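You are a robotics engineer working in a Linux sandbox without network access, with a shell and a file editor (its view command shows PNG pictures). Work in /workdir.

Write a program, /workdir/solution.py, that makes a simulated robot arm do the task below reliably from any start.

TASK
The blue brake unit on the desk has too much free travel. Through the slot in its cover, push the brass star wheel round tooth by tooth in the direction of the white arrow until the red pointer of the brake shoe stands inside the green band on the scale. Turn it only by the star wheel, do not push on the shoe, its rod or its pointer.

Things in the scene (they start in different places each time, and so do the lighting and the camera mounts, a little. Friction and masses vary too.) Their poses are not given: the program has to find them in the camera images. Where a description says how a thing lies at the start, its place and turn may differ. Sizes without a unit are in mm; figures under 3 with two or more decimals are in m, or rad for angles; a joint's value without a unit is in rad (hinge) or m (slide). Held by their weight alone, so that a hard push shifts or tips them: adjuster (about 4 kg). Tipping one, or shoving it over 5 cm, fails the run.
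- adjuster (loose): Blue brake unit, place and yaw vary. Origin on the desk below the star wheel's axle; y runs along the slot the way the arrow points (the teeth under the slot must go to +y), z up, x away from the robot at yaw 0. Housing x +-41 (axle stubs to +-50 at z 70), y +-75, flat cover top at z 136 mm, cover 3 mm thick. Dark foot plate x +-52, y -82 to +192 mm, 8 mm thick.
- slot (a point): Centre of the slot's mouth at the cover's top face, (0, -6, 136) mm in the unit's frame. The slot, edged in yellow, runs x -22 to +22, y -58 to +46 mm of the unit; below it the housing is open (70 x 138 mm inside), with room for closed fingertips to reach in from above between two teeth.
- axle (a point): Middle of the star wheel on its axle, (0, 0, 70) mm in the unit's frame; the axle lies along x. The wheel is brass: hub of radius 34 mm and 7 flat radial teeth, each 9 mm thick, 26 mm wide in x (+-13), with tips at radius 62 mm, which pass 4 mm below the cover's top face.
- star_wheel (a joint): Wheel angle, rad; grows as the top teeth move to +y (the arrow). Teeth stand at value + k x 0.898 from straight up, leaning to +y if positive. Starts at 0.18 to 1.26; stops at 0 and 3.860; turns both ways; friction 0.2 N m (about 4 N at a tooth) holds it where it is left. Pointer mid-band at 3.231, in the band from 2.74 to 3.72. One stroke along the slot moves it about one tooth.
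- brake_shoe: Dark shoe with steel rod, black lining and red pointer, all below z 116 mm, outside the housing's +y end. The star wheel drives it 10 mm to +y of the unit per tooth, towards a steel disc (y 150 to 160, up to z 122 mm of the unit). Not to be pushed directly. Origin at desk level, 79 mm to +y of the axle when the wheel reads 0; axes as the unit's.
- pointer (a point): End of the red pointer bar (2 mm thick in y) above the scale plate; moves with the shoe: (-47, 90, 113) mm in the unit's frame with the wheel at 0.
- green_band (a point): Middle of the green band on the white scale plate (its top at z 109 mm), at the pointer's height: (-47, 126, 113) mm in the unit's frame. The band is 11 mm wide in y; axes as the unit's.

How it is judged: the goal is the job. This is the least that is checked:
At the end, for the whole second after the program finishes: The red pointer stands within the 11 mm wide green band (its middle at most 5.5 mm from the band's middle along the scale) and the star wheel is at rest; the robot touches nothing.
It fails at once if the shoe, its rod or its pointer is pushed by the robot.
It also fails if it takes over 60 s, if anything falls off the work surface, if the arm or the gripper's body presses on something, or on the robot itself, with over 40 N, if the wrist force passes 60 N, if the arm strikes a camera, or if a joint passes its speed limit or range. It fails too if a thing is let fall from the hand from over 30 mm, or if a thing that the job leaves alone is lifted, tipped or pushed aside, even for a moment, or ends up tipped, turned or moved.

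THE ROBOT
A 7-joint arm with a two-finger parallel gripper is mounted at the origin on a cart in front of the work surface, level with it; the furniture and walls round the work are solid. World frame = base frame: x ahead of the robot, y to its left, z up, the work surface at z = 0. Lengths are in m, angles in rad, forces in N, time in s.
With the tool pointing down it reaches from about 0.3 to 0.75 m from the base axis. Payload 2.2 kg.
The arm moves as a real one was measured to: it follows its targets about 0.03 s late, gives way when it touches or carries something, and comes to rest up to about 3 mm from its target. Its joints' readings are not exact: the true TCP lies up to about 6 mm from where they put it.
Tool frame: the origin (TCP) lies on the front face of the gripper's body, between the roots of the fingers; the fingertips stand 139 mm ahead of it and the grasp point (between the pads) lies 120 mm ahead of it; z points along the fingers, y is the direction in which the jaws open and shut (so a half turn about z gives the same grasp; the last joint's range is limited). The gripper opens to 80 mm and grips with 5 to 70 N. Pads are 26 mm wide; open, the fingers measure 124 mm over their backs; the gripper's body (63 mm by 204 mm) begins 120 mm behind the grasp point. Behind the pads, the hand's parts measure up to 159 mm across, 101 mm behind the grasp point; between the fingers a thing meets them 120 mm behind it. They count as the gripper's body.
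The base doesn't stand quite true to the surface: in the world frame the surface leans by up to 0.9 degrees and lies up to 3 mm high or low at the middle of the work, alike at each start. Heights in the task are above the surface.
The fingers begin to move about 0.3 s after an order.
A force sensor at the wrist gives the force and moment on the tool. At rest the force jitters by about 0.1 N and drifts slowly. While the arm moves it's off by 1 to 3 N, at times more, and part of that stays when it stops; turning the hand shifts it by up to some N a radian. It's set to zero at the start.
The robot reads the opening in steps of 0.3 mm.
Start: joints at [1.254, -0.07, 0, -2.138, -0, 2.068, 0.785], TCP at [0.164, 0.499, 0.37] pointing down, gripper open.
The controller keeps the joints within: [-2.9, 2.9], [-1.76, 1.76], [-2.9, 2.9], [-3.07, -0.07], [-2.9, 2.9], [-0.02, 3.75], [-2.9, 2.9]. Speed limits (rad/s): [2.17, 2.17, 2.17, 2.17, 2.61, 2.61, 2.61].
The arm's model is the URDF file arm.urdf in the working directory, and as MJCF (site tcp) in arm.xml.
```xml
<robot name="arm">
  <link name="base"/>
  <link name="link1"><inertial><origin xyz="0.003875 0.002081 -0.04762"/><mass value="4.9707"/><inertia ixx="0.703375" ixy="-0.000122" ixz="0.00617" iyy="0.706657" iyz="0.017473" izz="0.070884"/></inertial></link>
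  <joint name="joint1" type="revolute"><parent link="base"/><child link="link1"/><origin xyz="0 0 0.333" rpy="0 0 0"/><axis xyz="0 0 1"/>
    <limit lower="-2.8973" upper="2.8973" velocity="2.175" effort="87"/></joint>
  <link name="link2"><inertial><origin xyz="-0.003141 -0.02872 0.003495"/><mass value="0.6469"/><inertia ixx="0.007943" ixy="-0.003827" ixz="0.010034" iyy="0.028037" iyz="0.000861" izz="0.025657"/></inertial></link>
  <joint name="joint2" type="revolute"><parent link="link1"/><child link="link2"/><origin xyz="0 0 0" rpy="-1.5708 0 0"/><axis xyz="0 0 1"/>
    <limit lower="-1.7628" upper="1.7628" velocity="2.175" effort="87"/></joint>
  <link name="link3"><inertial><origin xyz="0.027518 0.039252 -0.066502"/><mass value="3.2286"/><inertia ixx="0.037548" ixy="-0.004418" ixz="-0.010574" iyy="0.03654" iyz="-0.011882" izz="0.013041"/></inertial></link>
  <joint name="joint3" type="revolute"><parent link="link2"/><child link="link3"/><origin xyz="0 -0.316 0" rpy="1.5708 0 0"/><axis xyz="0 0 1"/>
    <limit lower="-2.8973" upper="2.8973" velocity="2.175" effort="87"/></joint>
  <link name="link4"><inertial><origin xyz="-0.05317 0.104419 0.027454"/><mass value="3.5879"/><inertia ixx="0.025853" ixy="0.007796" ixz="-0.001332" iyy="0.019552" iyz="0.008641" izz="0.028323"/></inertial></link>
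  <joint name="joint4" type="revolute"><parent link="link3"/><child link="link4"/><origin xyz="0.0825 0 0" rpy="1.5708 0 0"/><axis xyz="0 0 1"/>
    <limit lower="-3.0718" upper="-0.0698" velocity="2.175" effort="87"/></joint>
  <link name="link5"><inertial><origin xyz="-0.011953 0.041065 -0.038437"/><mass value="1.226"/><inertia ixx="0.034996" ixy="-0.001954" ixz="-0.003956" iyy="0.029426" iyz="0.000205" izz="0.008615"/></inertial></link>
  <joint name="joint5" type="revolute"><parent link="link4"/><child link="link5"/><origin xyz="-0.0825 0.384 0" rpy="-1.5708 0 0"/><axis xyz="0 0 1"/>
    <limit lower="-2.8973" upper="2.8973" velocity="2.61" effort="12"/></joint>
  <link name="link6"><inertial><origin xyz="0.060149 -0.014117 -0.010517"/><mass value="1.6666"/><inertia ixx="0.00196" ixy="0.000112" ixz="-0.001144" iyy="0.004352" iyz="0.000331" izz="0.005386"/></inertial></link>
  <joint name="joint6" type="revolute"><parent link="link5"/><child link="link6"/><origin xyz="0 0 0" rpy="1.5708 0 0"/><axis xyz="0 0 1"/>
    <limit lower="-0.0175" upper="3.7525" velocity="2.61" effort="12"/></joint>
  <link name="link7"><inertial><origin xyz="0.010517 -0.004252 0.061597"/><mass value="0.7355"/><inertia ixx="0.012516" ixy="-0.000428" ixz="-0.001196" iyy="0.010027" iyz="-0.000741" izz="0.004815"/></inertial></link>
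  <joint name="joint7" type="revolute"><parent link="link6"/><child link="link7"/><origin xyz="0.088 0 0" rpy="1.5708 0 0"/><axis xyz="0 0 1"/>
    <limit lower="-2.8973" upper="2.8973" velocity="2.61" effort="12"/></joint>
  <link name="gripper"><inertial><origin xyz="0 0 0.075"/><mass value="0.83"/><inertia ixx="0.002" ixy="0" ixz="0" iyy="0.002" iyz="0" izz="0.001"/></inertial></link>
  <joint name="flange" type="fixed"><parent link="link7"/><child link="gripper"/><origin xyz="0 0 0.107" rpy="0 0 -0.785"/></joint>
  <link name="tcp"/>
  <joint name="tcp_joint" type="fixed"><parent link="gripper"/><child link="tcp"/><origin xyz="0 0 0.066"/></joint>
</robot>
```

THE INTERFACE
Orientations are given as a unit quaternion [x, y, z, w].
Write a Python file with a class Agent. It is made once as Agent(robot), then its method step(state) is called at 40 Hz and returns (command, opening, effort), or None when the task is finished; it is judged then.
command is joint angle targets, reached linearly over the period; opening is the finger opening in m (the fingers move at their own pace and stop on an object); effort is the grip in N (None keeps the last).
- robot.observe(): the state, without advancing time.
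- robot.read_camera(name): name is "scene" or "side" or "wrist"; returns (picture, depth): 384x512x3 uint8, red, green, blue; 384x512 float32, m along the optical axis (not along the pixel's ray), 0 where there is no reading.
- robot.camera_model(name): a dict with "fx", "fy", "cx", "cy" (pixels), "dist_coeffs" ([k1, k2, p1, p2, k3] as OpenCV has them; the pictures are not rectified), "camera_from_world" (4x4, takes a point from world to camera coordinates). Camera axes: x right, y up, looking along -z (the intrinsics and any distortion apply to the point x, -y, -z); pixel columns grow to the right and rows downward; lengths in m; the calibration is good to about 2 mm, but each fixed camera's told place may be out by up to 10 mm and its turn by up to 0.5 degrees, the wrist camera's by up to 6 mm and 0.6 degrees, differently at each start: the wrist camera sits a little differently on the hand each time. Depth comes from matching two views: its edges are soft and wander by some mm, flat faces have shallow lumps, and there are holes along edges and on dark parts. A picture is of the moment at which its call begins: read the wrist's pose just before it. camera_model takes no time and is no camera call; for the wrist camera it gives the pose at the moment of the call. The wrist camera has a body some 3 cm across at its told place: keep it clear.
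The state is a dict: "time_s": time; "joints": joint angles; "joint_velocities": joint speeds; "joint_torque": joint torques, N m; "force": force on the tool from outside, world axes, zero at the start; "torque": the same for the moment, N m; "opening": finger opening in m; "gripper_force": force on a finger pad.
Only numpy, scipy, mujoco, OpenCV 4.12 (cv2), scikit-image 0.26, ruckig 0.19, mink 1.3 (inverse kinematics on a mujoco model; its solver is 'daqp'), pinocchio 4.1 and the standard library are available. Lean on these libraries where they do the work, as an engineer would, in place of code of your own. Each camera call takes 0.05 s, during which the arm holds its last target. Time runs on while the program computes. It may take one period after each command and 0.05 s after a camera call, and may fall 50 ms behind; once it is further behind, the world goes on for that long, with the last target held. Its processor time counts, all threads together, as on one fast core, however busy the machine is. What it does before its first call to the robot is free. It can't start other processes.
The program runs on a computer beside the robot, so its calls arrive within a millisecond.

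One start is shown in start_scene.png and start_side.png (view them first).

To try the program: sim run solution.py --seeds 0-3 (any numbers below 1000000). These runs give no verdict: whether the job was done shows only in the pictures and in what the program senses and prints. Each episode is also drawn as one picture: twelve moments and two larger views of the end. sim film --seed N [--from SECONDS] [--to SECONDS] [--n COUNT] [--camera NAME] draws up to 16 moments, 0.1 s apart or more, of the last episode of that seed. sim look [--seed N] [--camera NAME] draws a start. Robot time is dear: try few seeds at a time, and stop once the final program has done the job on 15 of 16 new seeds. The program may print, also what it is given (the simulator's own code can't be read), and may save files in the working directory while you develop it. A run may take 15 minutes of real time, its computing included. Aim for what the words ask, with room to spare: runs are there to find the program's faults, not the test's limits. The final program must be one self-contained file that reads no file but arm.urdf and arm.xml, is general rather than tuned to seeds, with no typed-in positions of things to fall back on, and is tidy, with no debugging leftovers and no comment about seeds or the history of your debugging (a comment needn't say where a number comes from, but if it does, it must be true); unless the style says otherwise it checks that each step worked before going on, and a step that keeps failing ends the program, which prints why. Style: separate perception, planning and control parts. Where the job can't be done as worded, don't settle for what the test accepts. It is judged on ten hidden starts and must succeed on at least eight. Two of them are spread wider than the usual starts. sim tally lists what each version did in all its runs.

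View /workdir/start_scene.png

View /workdir/start_side.png

```bash
cd /workdir; ls -la; cat arm.xml; sim --help; nproc
```

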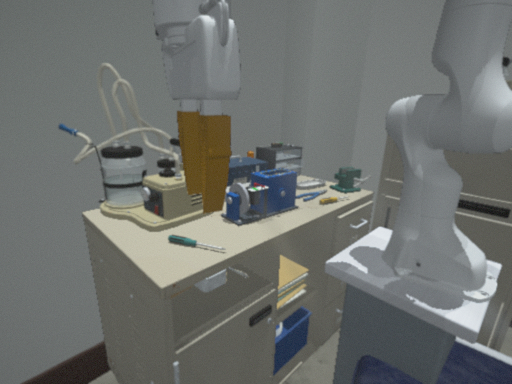

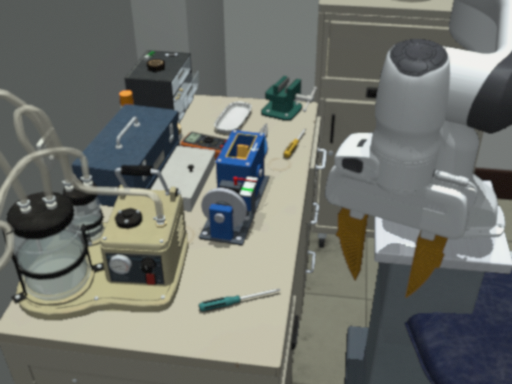

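```text
total 552
drwxr-xr-x  3 agent agent   4096 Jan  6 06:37 .
drwxr-xr-x 23 root  root    4096 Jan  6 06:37 ..
-rw-r--r--  1 agent agent   3567 Jan  1  1970 arm.urdf
-rw-r--r--  1 agent agent   2533 Jan  1  1970 arm.xml
drwxr-xr-x  2 agent agent   4096 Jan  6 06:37 pics
-rw-r--r--  1 agent agent 306867 Jan  1  1970 start_scene.png
-rw-r--r--  1 agent agent 234450 Jan  1  1970 start_side.png
<mujoco model="arm">
  <compiler angle="radian" eulerseq="XYZ"/>
  <worldbody>
    <body name="link1" pos="0 0 0.333" euler="0 0 0">
      <joint name="joint1" axis="0 0 1" range="-2.8973 2.8973" armature="0.152"/>
      <inertial pos="0.003875 0.002081 -0.04762" mass="4.9707" fullinertia="0.703375 0.706657 0.070884 -0.000122 0.00617 0.017473"/>
      <body name="link2" pos="0 0 0" euler="-1.5708 0 0">
        <joint name="joint2" axis="0 0 1" range="-1.7628 1.7628" armature="0.056"/>
        <inertial pos="-0.003141 -0.02872 0.003495" mass="0.6469" fullinertia="0.007943 0.028037 0.025657 -0.003827 0.010034 0.000861"/>
        <body name="link3" pos="0 -0.316 0" euler="1.5708 0 0">
          <joint name="joint3" axis="0 0 1" range="-2.8973 2.8973" armature="0.11"/>
          <inertial pos="0.027518 0.039252 -0.066502" mass="3.2286" fullinertia="0.037548 0.03654 0.013041 -0.004418 -0.010574 -0.011882"/>
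          <body name="link4" pos="0.0825 0 0" euler="1.5708 0 0">
            <joint name="joint4" axis="0 0 1" range="-3.0718 -0.0698" armature="0.195"/>
            <inertial pos="-0.05317 0.104419 0.027454" mass="3.5879" fullinertia="0.025853 0.019552 0.028323 0.007796 -0.001332 0.008641"/>
            <body name="link5" pos="-0.0825 0.384 0" euler="-1.5708 0 0">
              <joint name="joint5" axis="0 0 1" range="-2.8973 2.8973" armature="0.11"/>
              <inertial pos="-0.011953 0.041065 -0.038437" mass="1.226" fullinertia="0.034996 0.029426 0.008615 -0.001954 -0.003956 0.000205"/>
              <body name="link6" pos="0 0 0" euler="1.5708 0 0">
                <joint name="joint6" axis="0 0 1" range="-0.0175 3.7525" armature="0.115"/>
                <inertial pos="0.060149 -0.014117 -0.010517" mass="1.6666" fullinertia="0.00196 0.004352 0.005386 0.000112 -0.001144 0.000331"/>
                <body name="link7" pos="0.088 0 0" euler="1.5708 0 0">
                  <joint name="joint7" axis="0 0 1" range="-2.8973 2.8973" armature="0.0372"/>
                  <inertial pos="0.010517 -0.004252 0.061597" mass="0.7355" fullinertia="0.012516 0.010027 0.004815 -0.000428 -0.001196 -0.000741"/>
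                  <body name="gripper" pos="0 0 0.107" euler="0 0 -0.785">
                    <inertial pos="0 0 0.075" mass="0.83" diaginertia="0.002 0.002 0.001"/>
                    <site name="tcp" pos="0 0 0.066"/>
                  </body>
                </body>
              </body>
            </body>
          </body>
        </body>
      </body>
    </body>
  </worldbody>
</mujoco>usage: sim [-h] {run,look,film,tally} ...

positional arguments:
  {run,look,film,tally}

options:
  -h, --help            show this help message and exit
4
```

```bash
cd /workdir; sim run --help; sim look --help; sim film --help; ls pics; for s in 0 1 2 3; do sim look --seed $s --camera side; done; sim look --seed 0 --camera wrist; ls pics
```

```text
usage: sim run [-h] [--seeds SEEDS] [--film] program

positional arguments:
  program

options:
  -h, --help     show this help message and exit
  --seeds SEEDS
  --film
usage: sim look [-h] [--seed SEED] [--camera CAMERA]

options:
  -h, --help       show this help message and exit
  --seed SEED
  --camera CAMERA
usage: sim film [-h] [--seed SEED] [--from START] [--to STOP] [--n N]
                [--camera CAMERA]

options:
  -h, --help       show this help message and exit
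  --seed SEED
  --from START
  --to STOP
  --n N
  --camera CAMERA
picture: /workdir/pics/look_1.png
picture: /workdir/pics/look_2.png
picture: /workdir/pics/look_3.png
picture: /workdir/pics/look_4.png
picture: /workdir/pics/look_5.png
look_1.png
look_2.png
look_3.png
look_4.png
look_5.png
```

```bash
cd /workdir; python -c "
import cv2,numpy as np
a=[cv2.imread(f'pics/look_{i}.png') for i in range(1,6)]
print([x.shape for x in a])
a=[cv2.resize(x,(640,480)) for x in a];a.append(a[0]*0)
cv2.imwrite('m.png',np.vstack([np.hstack(a[:3]),np.hstack(a[3:])]))"
```

View /workdir/m.png

```text
[(384, 512, 3), (384, 512, 3), (384, 512, 3), (384, 512, 3), (384, 512, 3)]
```

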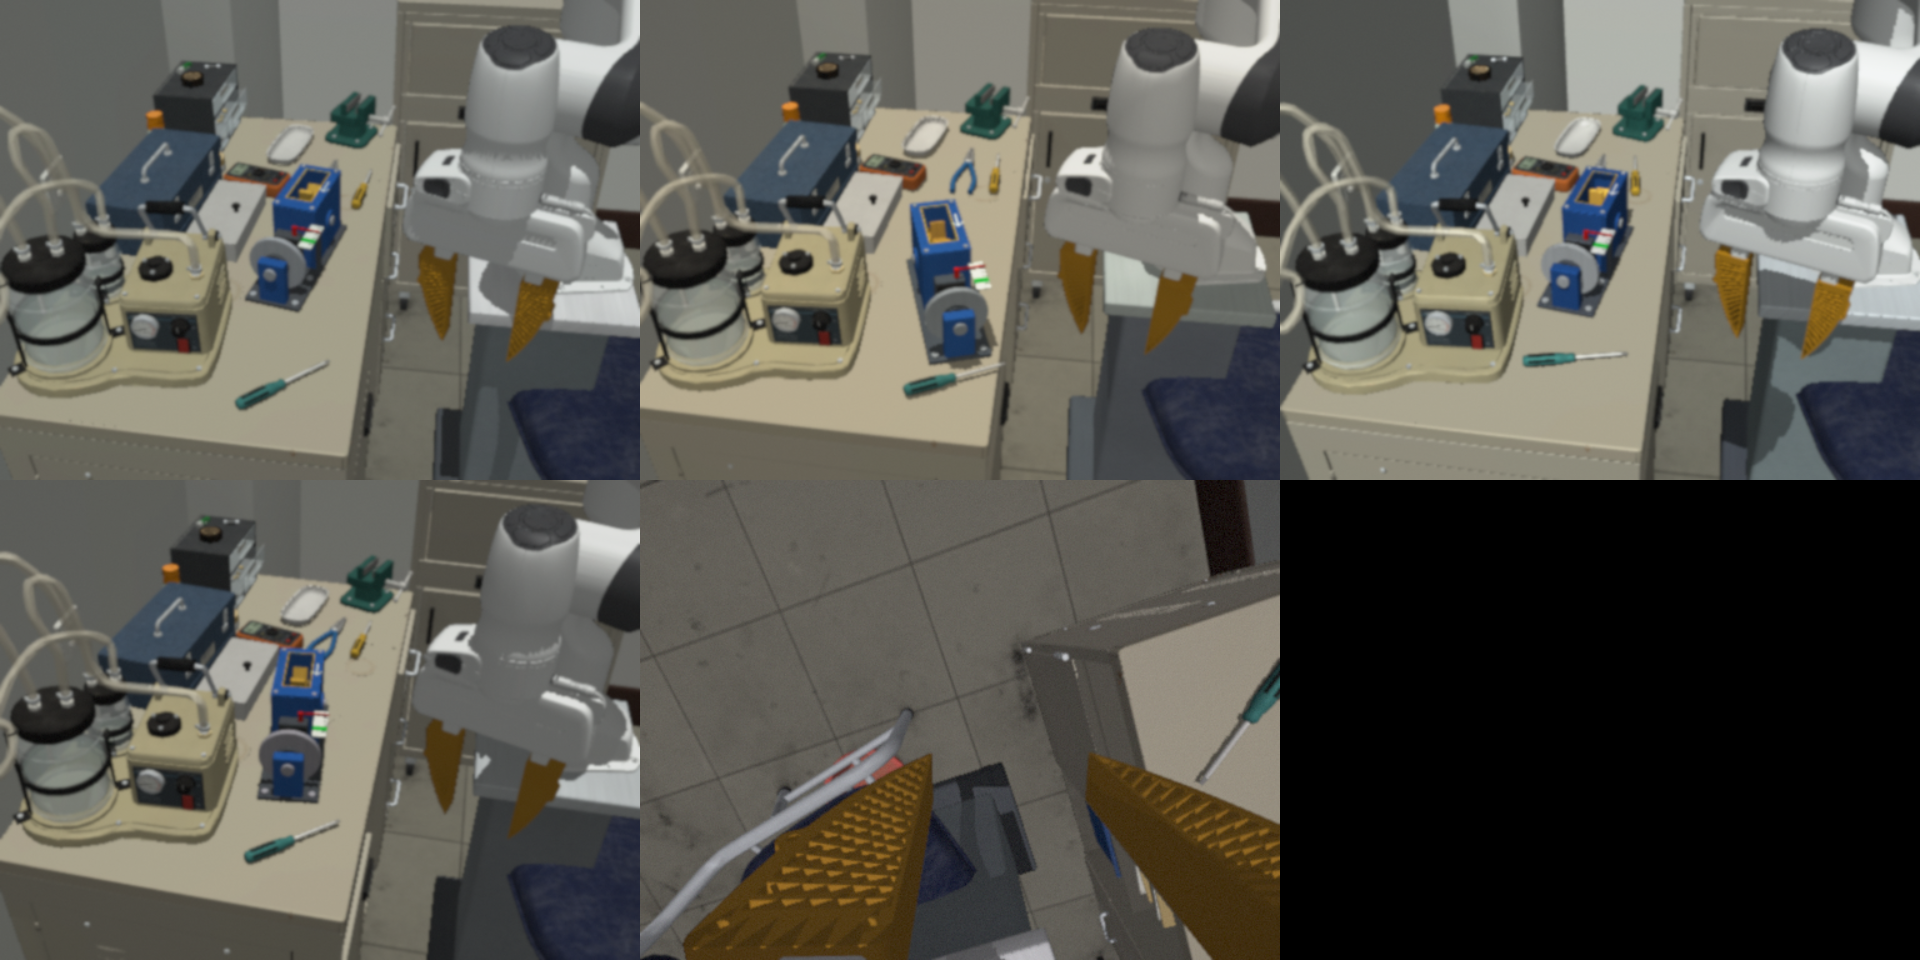

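```bash
cd /workdir; mkdir -p data; cat > probe.py <<'E'
import numpy as np, mujoco, pickle, time
from scipy.spatial.transform import Rotation as Rot
class Agent:
    def __init__(s, robot):
        s.r=robot; s.m=mujoco.MjModel.from_xml_path('arm.xml'); s.d=mujoco.MjData(s.m); s.g=s.run(); s.log=[]
    def fk(s,q):
        s.d.qpos[:]=q; mujoco.mj_kinematics(s.m,s.d); mujoco.mj_comPos(s.m,s.d)
        return s.d.site_xpos[0].copy(), s.d.site_xmat[0].reshape(3,3).copy()
    def ik(s,p,R,q):
        q=q.copy()
        for i in range(100):
            p0,R0=s.fk(q); e=np.r_[p-p0,Rot.from_matrix(R@R0.T).as_rotvec()]
            J=np.zeros((6,7)); mujoco.mj_jacSite(s.m,s.d,J[:3],J[3:],0)
            q+=0.5*np.linalg.pinv(J)@e
        return q
    def snap(s,n):
        st=s.r.observe(); cm=s.r.camera_model(n); im,d=s.r.read_camera(n)
        s.log.append(dict(name=n,st=st,cm=cm,im=im,d=d,fk=s.fk(st['joints'])))
    def move(s,q1,T,op):
        q0=s.q.copy(); n=int(T*40)
        for i in range(1,n+1):
            u=i/n; s.q=q0+(q1-q0)*(10*u**3-15*u**4+6*u**5); yield s.q,op,20
        for i in range(12): yield s.q,op,20
    def run(s):
        s.q=np.array(s.r.observe()['joints'])
        print(s.fk(s.q))
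        for n in ['scene','side','wrist']: s.snap(n); print(n,s.r.camera_model(n))
        R=np.diag([1.,-1,-1])
        yield from s.move(s.ik(np.array([0.42,0.05,0.42]),R,s.q),2.5,0.08)
        print(s.q)
        for n in ['scene','side','wrist']: s.snap(n)
        yield from s.move(s.q,1,0.0)
        for n in ['scene','side','wrist']: s.snap(n)
        yield from s.move(s.ik(np.array([0.42,0.05,0.33]),R,s.q),1,0.0)
        for n in ['scene','side','wrist']: s.snap(n)
        pickle.dump(s.log,open('data/p_%d.pkl'%time.time_ns(),'wb'))
    def step(s,st): return next(s.g,None)
E
sim run probe.py --seeds 0; ls data
```

```text
seed 0: ran (7.3 s)
  peaks (forces smoothed over 0.04 s; joint_speed as a share of its limit): {'wrist_N': 1.23, 'joint_speed': 0.2}
  printed:
    (array([0.16341949, 0.49810345, 0.36959943]), array([[ 3.11763939e-01,  9.50159422e-01, -5.65445430e-04],
           [ 9.50157980e-01, -3.11764451e-01, -1.65535228e-03],
           [-1.74913435e-03, -2.11833406e-05, -9.99998470e-01]]))
    scene {'fx': 280.7605519471437, 'fy': 280.7605519471437, 'cx': 252.51397561600277, 'cy': 194.44383104264872, 'dist_coeffs': array([0.01491, 0.     , 0.     , 0.     , 0.     ]), 'camera_from_world': array([[-0.7049523 , -0.7089065 , -0.0222223 ,  0.38508395],
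           [ 0.19994291, -0.22869363,  0.95274449, -0.14711013],
           [-0.68048885,  0.66719623,  0.30295893, -0.68226926],
           [ 0.        ,  0.        ,  0.        ,  1.        ]])}
    side {'fx': 621.0251123374663, 'fy': 621.0251123374663, 'cx': 253.2474296135472, 'cy': 192.6737148941649, 'dist_coeffs': array([-0.08196642,  0.        ,  0.        ,  0.        ,  0.        ]), 'camera_from_world': array([[-0.98838384, -0.1518407 , -0.00646381,  0.43496689],
           [ 0.08349005, -0.57802123,  0.81173941, -0.03345775],
           [-0.1269913 ,  0.80177045,  0.58398404, -1.45352492],
           [ 0.        ,  0.        ,  0.        ,  1.        ]])}
    wrist {'fx': 298.376739547813, 'fy': 298.376739547813, 'cx': 257.4543024241773, 'cy': 196.1576270273331, 'dist_coeffs': array([0.01497672, 0.        , 0.        , 0.        , 0.        ]), 'camera_from_world': array([[ 9.50204731e-01, -3.11626326e-01,  4.67336087e-05,
             2.33333632e-02],
           [ 3.03515543e-01,  9.25439483e-01, -2.26804053e-01,
            -4.80747163e-01],
           [ 7.06348646e-02,  2.15524469e-01,  9.73940409e-01,
            -5.38853028e-01],
           [ 0.00000000e+00,  0.00000000e+00,  0.00000000e+00,
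             1.00000000e+00]])}
    [ 0.66904085 -0.47628295 -0.48000527 -2.35372337 -0.22695858  1.91621033
      1.09873288]
seed 0 drawn, picture: /workdir/pics/film_1_0.png
1 run
p_1799217496818594393.pkl
```

```bash
cd /workdir; cat > view.py <<'E'
import pickle,glob,cv2,numpy as np
L=pickle.load(open(sorted(glob.glob('data/p_*'))[-1],'rb'))
rows=[]
for i in [5,8,11]:
    l=L[i]; d=cv2.applyColorMap(np.clip((l['d']-0.1)/0.45*255,0,255).astype('u1'),cv2.COLORMAP_TURBO); d[l['d']==0]=0
    rows.append(np.vstack([l['im'][...,::-1],d]))
    T=np.linalg.inv(l['cm']['camera_from_world']); p,R=l['fk']; print(R.T@(T[:3,3]-p)); print(R.T@T[:3,:3], l['st']['opening'],p)
cv2.imwrite('m.png',cv2.resize(np.hstack(rows),None,fx=1.3,fy=1.3))
rows=[]
for i in [0,1,10]:
    l=L[i]; d=cv2.applyColorMap(np.clip((l['d']-0.3)/1.5*255,0,255).astype('u1'),cv2.COLORMAP_TURBO); d[l['d']==0]=0
    rows.append(np.vstack([l['im'][...,::-1],d]))
    print(np.linalg.inv(l['cm']['camera_from_world'])[:3,3])
cv2.imwrite('m2.png',cv2.resize(np.hstack(rows),None,fx=1.3,fy=1.3))
E
python view.py
```

View /workdir/m.png

View /workdir/m2.png

```text
[ 0.06612108 -0.02342514 -0.04629319]
[[ 1.18227064e-04  9.74332264e-01  2.25114693e-01]
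 [ 9.99999992e-01 -1.04263932e-04 -7.39149926e-05]
 [-4.85464192e-05  2.25114700e-01 -9.74332269e-01]] 0.080085 [0.42062814 0.05020819 0.41909948]
[ 0.066122   -0.02342257 -0.04629328]
[[ 1.42714698e-04  9.74335687e-01  2.25099863e-01]
 [ 9.99999987e-01 -1.23114647e-04 -1.01109355e-04]
 [-7.08013630e-05  2.25099874e-01 -9.74335692e-01]] 0.000562 [0.4206259  0.05021353 0.4190999 ]
[ 0.06612282 -0.02341444 -0.04628193]
[[ 1.15829532e-04  9.74328628e-01  2.25130432e-01]
 [ 9.99999990e-01 -9.59082599e-05 -9.94239997e-05]
 [-7.52797812e-05  2.25130441e-01 -9.74328630e-01]] 0.000562 [0.41924767 0.04996003 0.32922996]
[-0.16339718  0.69455284  0.35541539]
[0.24812262 1.21209971 0.87880587]
[0.24812262 1.21209971 0.87880587]
```

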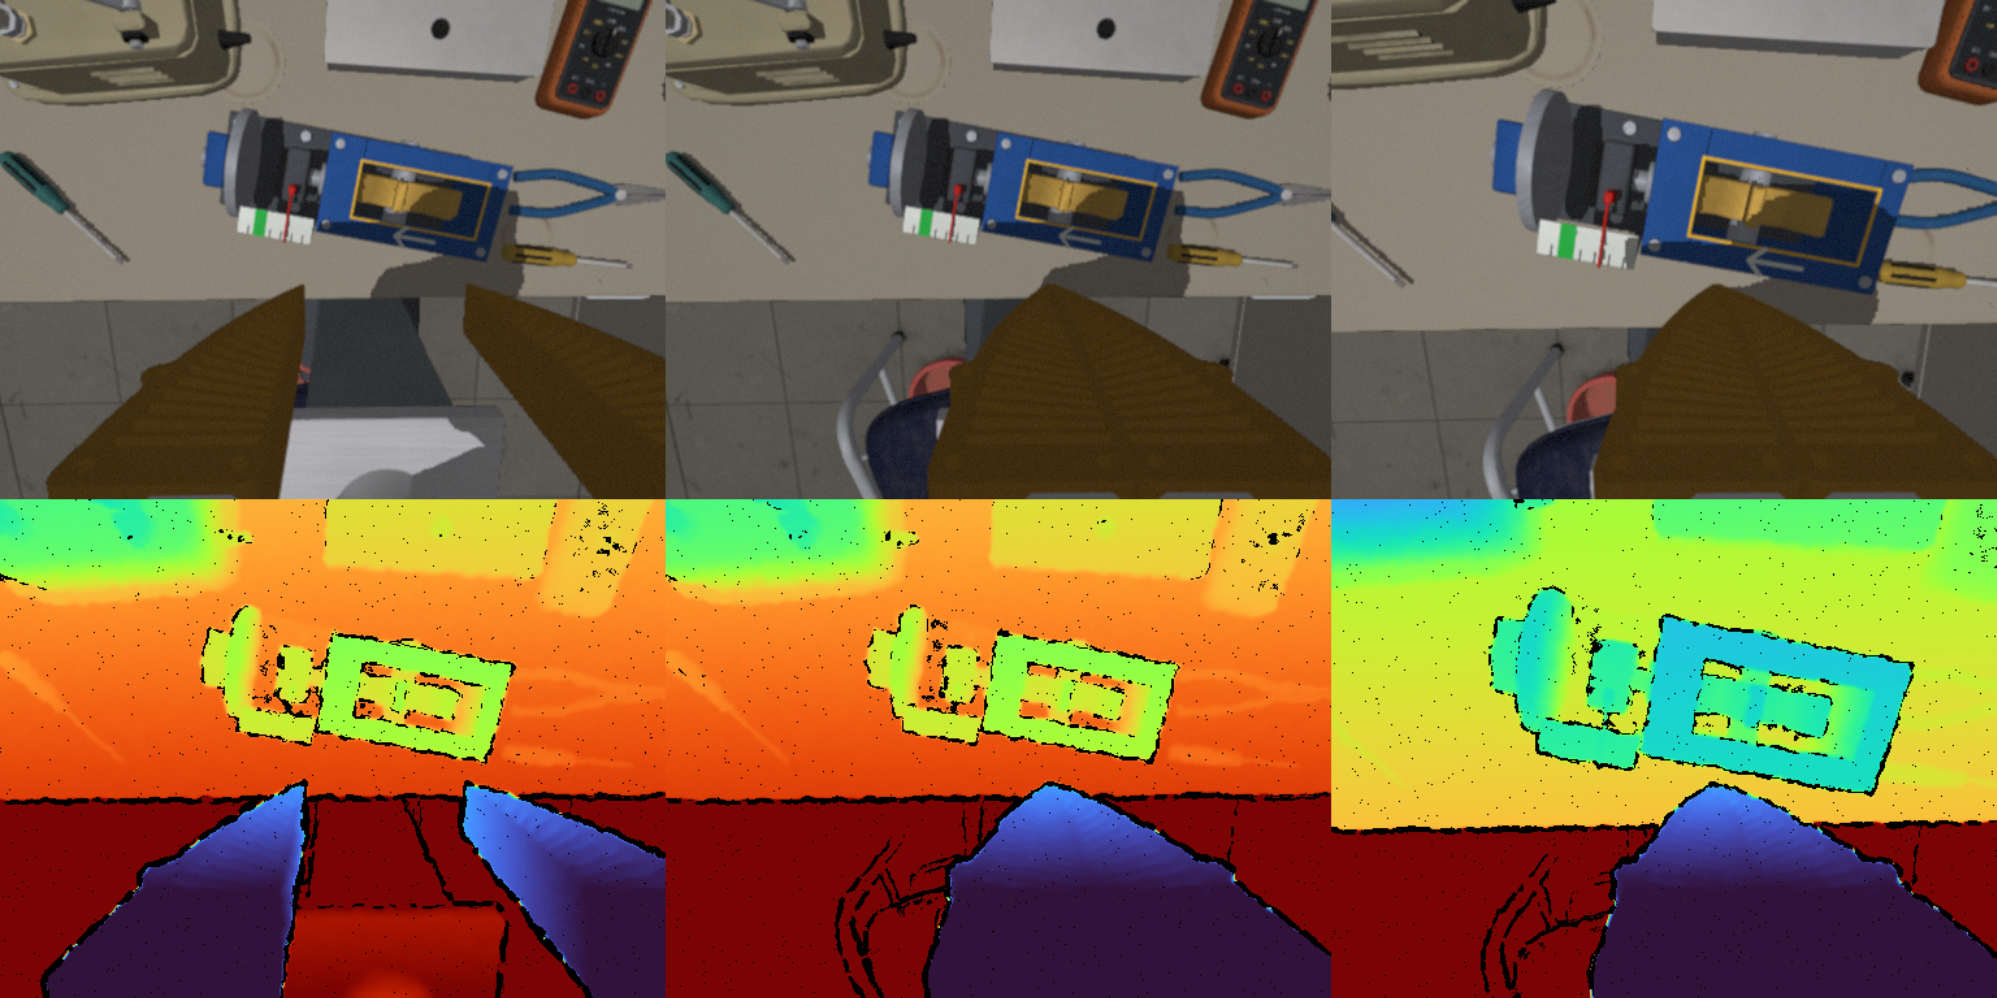

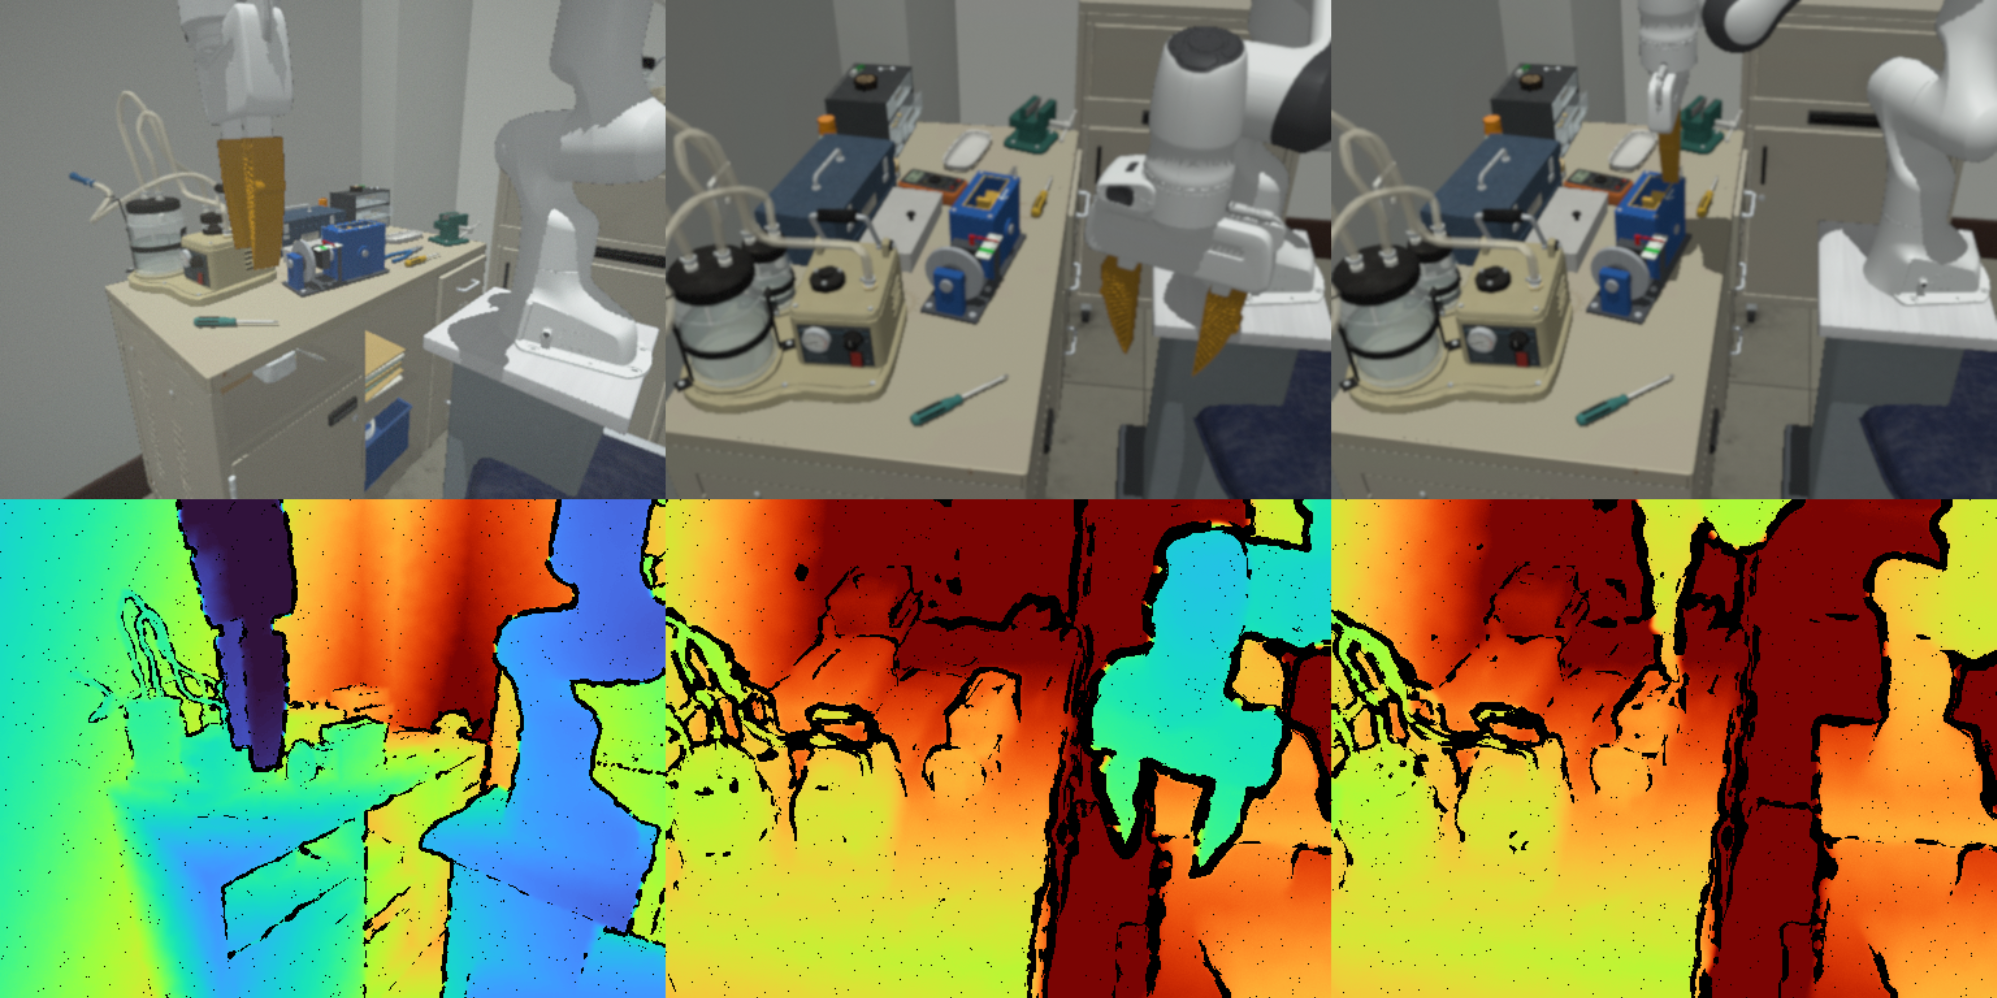

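```bash
cd /workdir; python -c "import matplotlib" ; cat > u.py <<'E'
import pickle,glob,cv2,numpy as np
def cloud(l):
    cm=l['cm'];K=np.array([[cm['fx'],0,cm['cx']],[0,cm['fy'],cm['cy']],[0,0,1]])
    v,u=np.mgrid[:384,:512]; n=cv2.undistortPoints(np.stack([u,v],-1).reshape(-1,1,2).astype('f8'),K,np.array(cm['dist_coeffs'])).reshape(384,512,2)
    d=l['d']; P=np.stack([n[...,0]*d,-n[...,1]*d,-d],-1); T=np.linalg.inv(cm['camera_from_world'])
    return P@T[:3,:3].T+T[:3,3]
def scat(a,b,c,ar,br,s=5):
    W=int((ar[1]-ar[0])*s);H=int((br[1]-br[0])*s);im=np.full((H,W,3),255,'u1')
    for g in range(int(np.ceil(ar[0]/10))*10,int(ar[1]),10):
        x=int((g-ar[0])*s);cv2.line(im,(x,0),(x,H),(220,220,220));cv2.putText(im,str(g),(x,12),0,.35,(0,0,0))
    for g in range(int(np.ceil(br[0]/10))*10,int(br[1]),10):
        y=int((br[1]-g)*s);cv2.line(im,(0,y),(W,y),(220,220,220));cv2.putText(im,str(g),(0,y),0,.35,(0,0,0))
    for x,y,k in zip(a,b,c): cv2.circle(im,(int((x-ar[0])*s),int((br[1]-y)*s)),1,tuple(int(t) for t in k[::-1]),-1)
    return im
E
cat > v2.py <<'E'
from u import *
L=pickle.load(open(sorted(glob.glob('data/p_*'))[-1],'rb'))
out=[]
for i in [5,8]:
    l=L[i];P=cloud(l);p,R=l['fk'];Q=(P-p)@R*1000;m=(l['d']>0)&(l['d']<0.22)
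    q=Q[m];c=l['im'][m]
    out+= [scat(q[:,1],q[:,2],c,(-80,80) if i==5 else (-50,50),(0,160),4),scat(q[:,0],q[:,2],c,(-40,40),(0,160),4)]
cv2.imwrite('m.png',np.hstack(out))
l=L[11];cv2.imwrite('m2.png',cv2.resize(l['im'][60:260,110:470,::-1],None,fx=4,fy=4,interpolation=cv2.INTER_CUBIC))
E
python v2.py
```

View /workdir/m.png

View /workdir/m2.png

```text
Traceback (most recent call last):
  File "<string>", line 1, in <module>
    import matplotlib
ModuleNotFoundError: No module named 'matplotlib'
```

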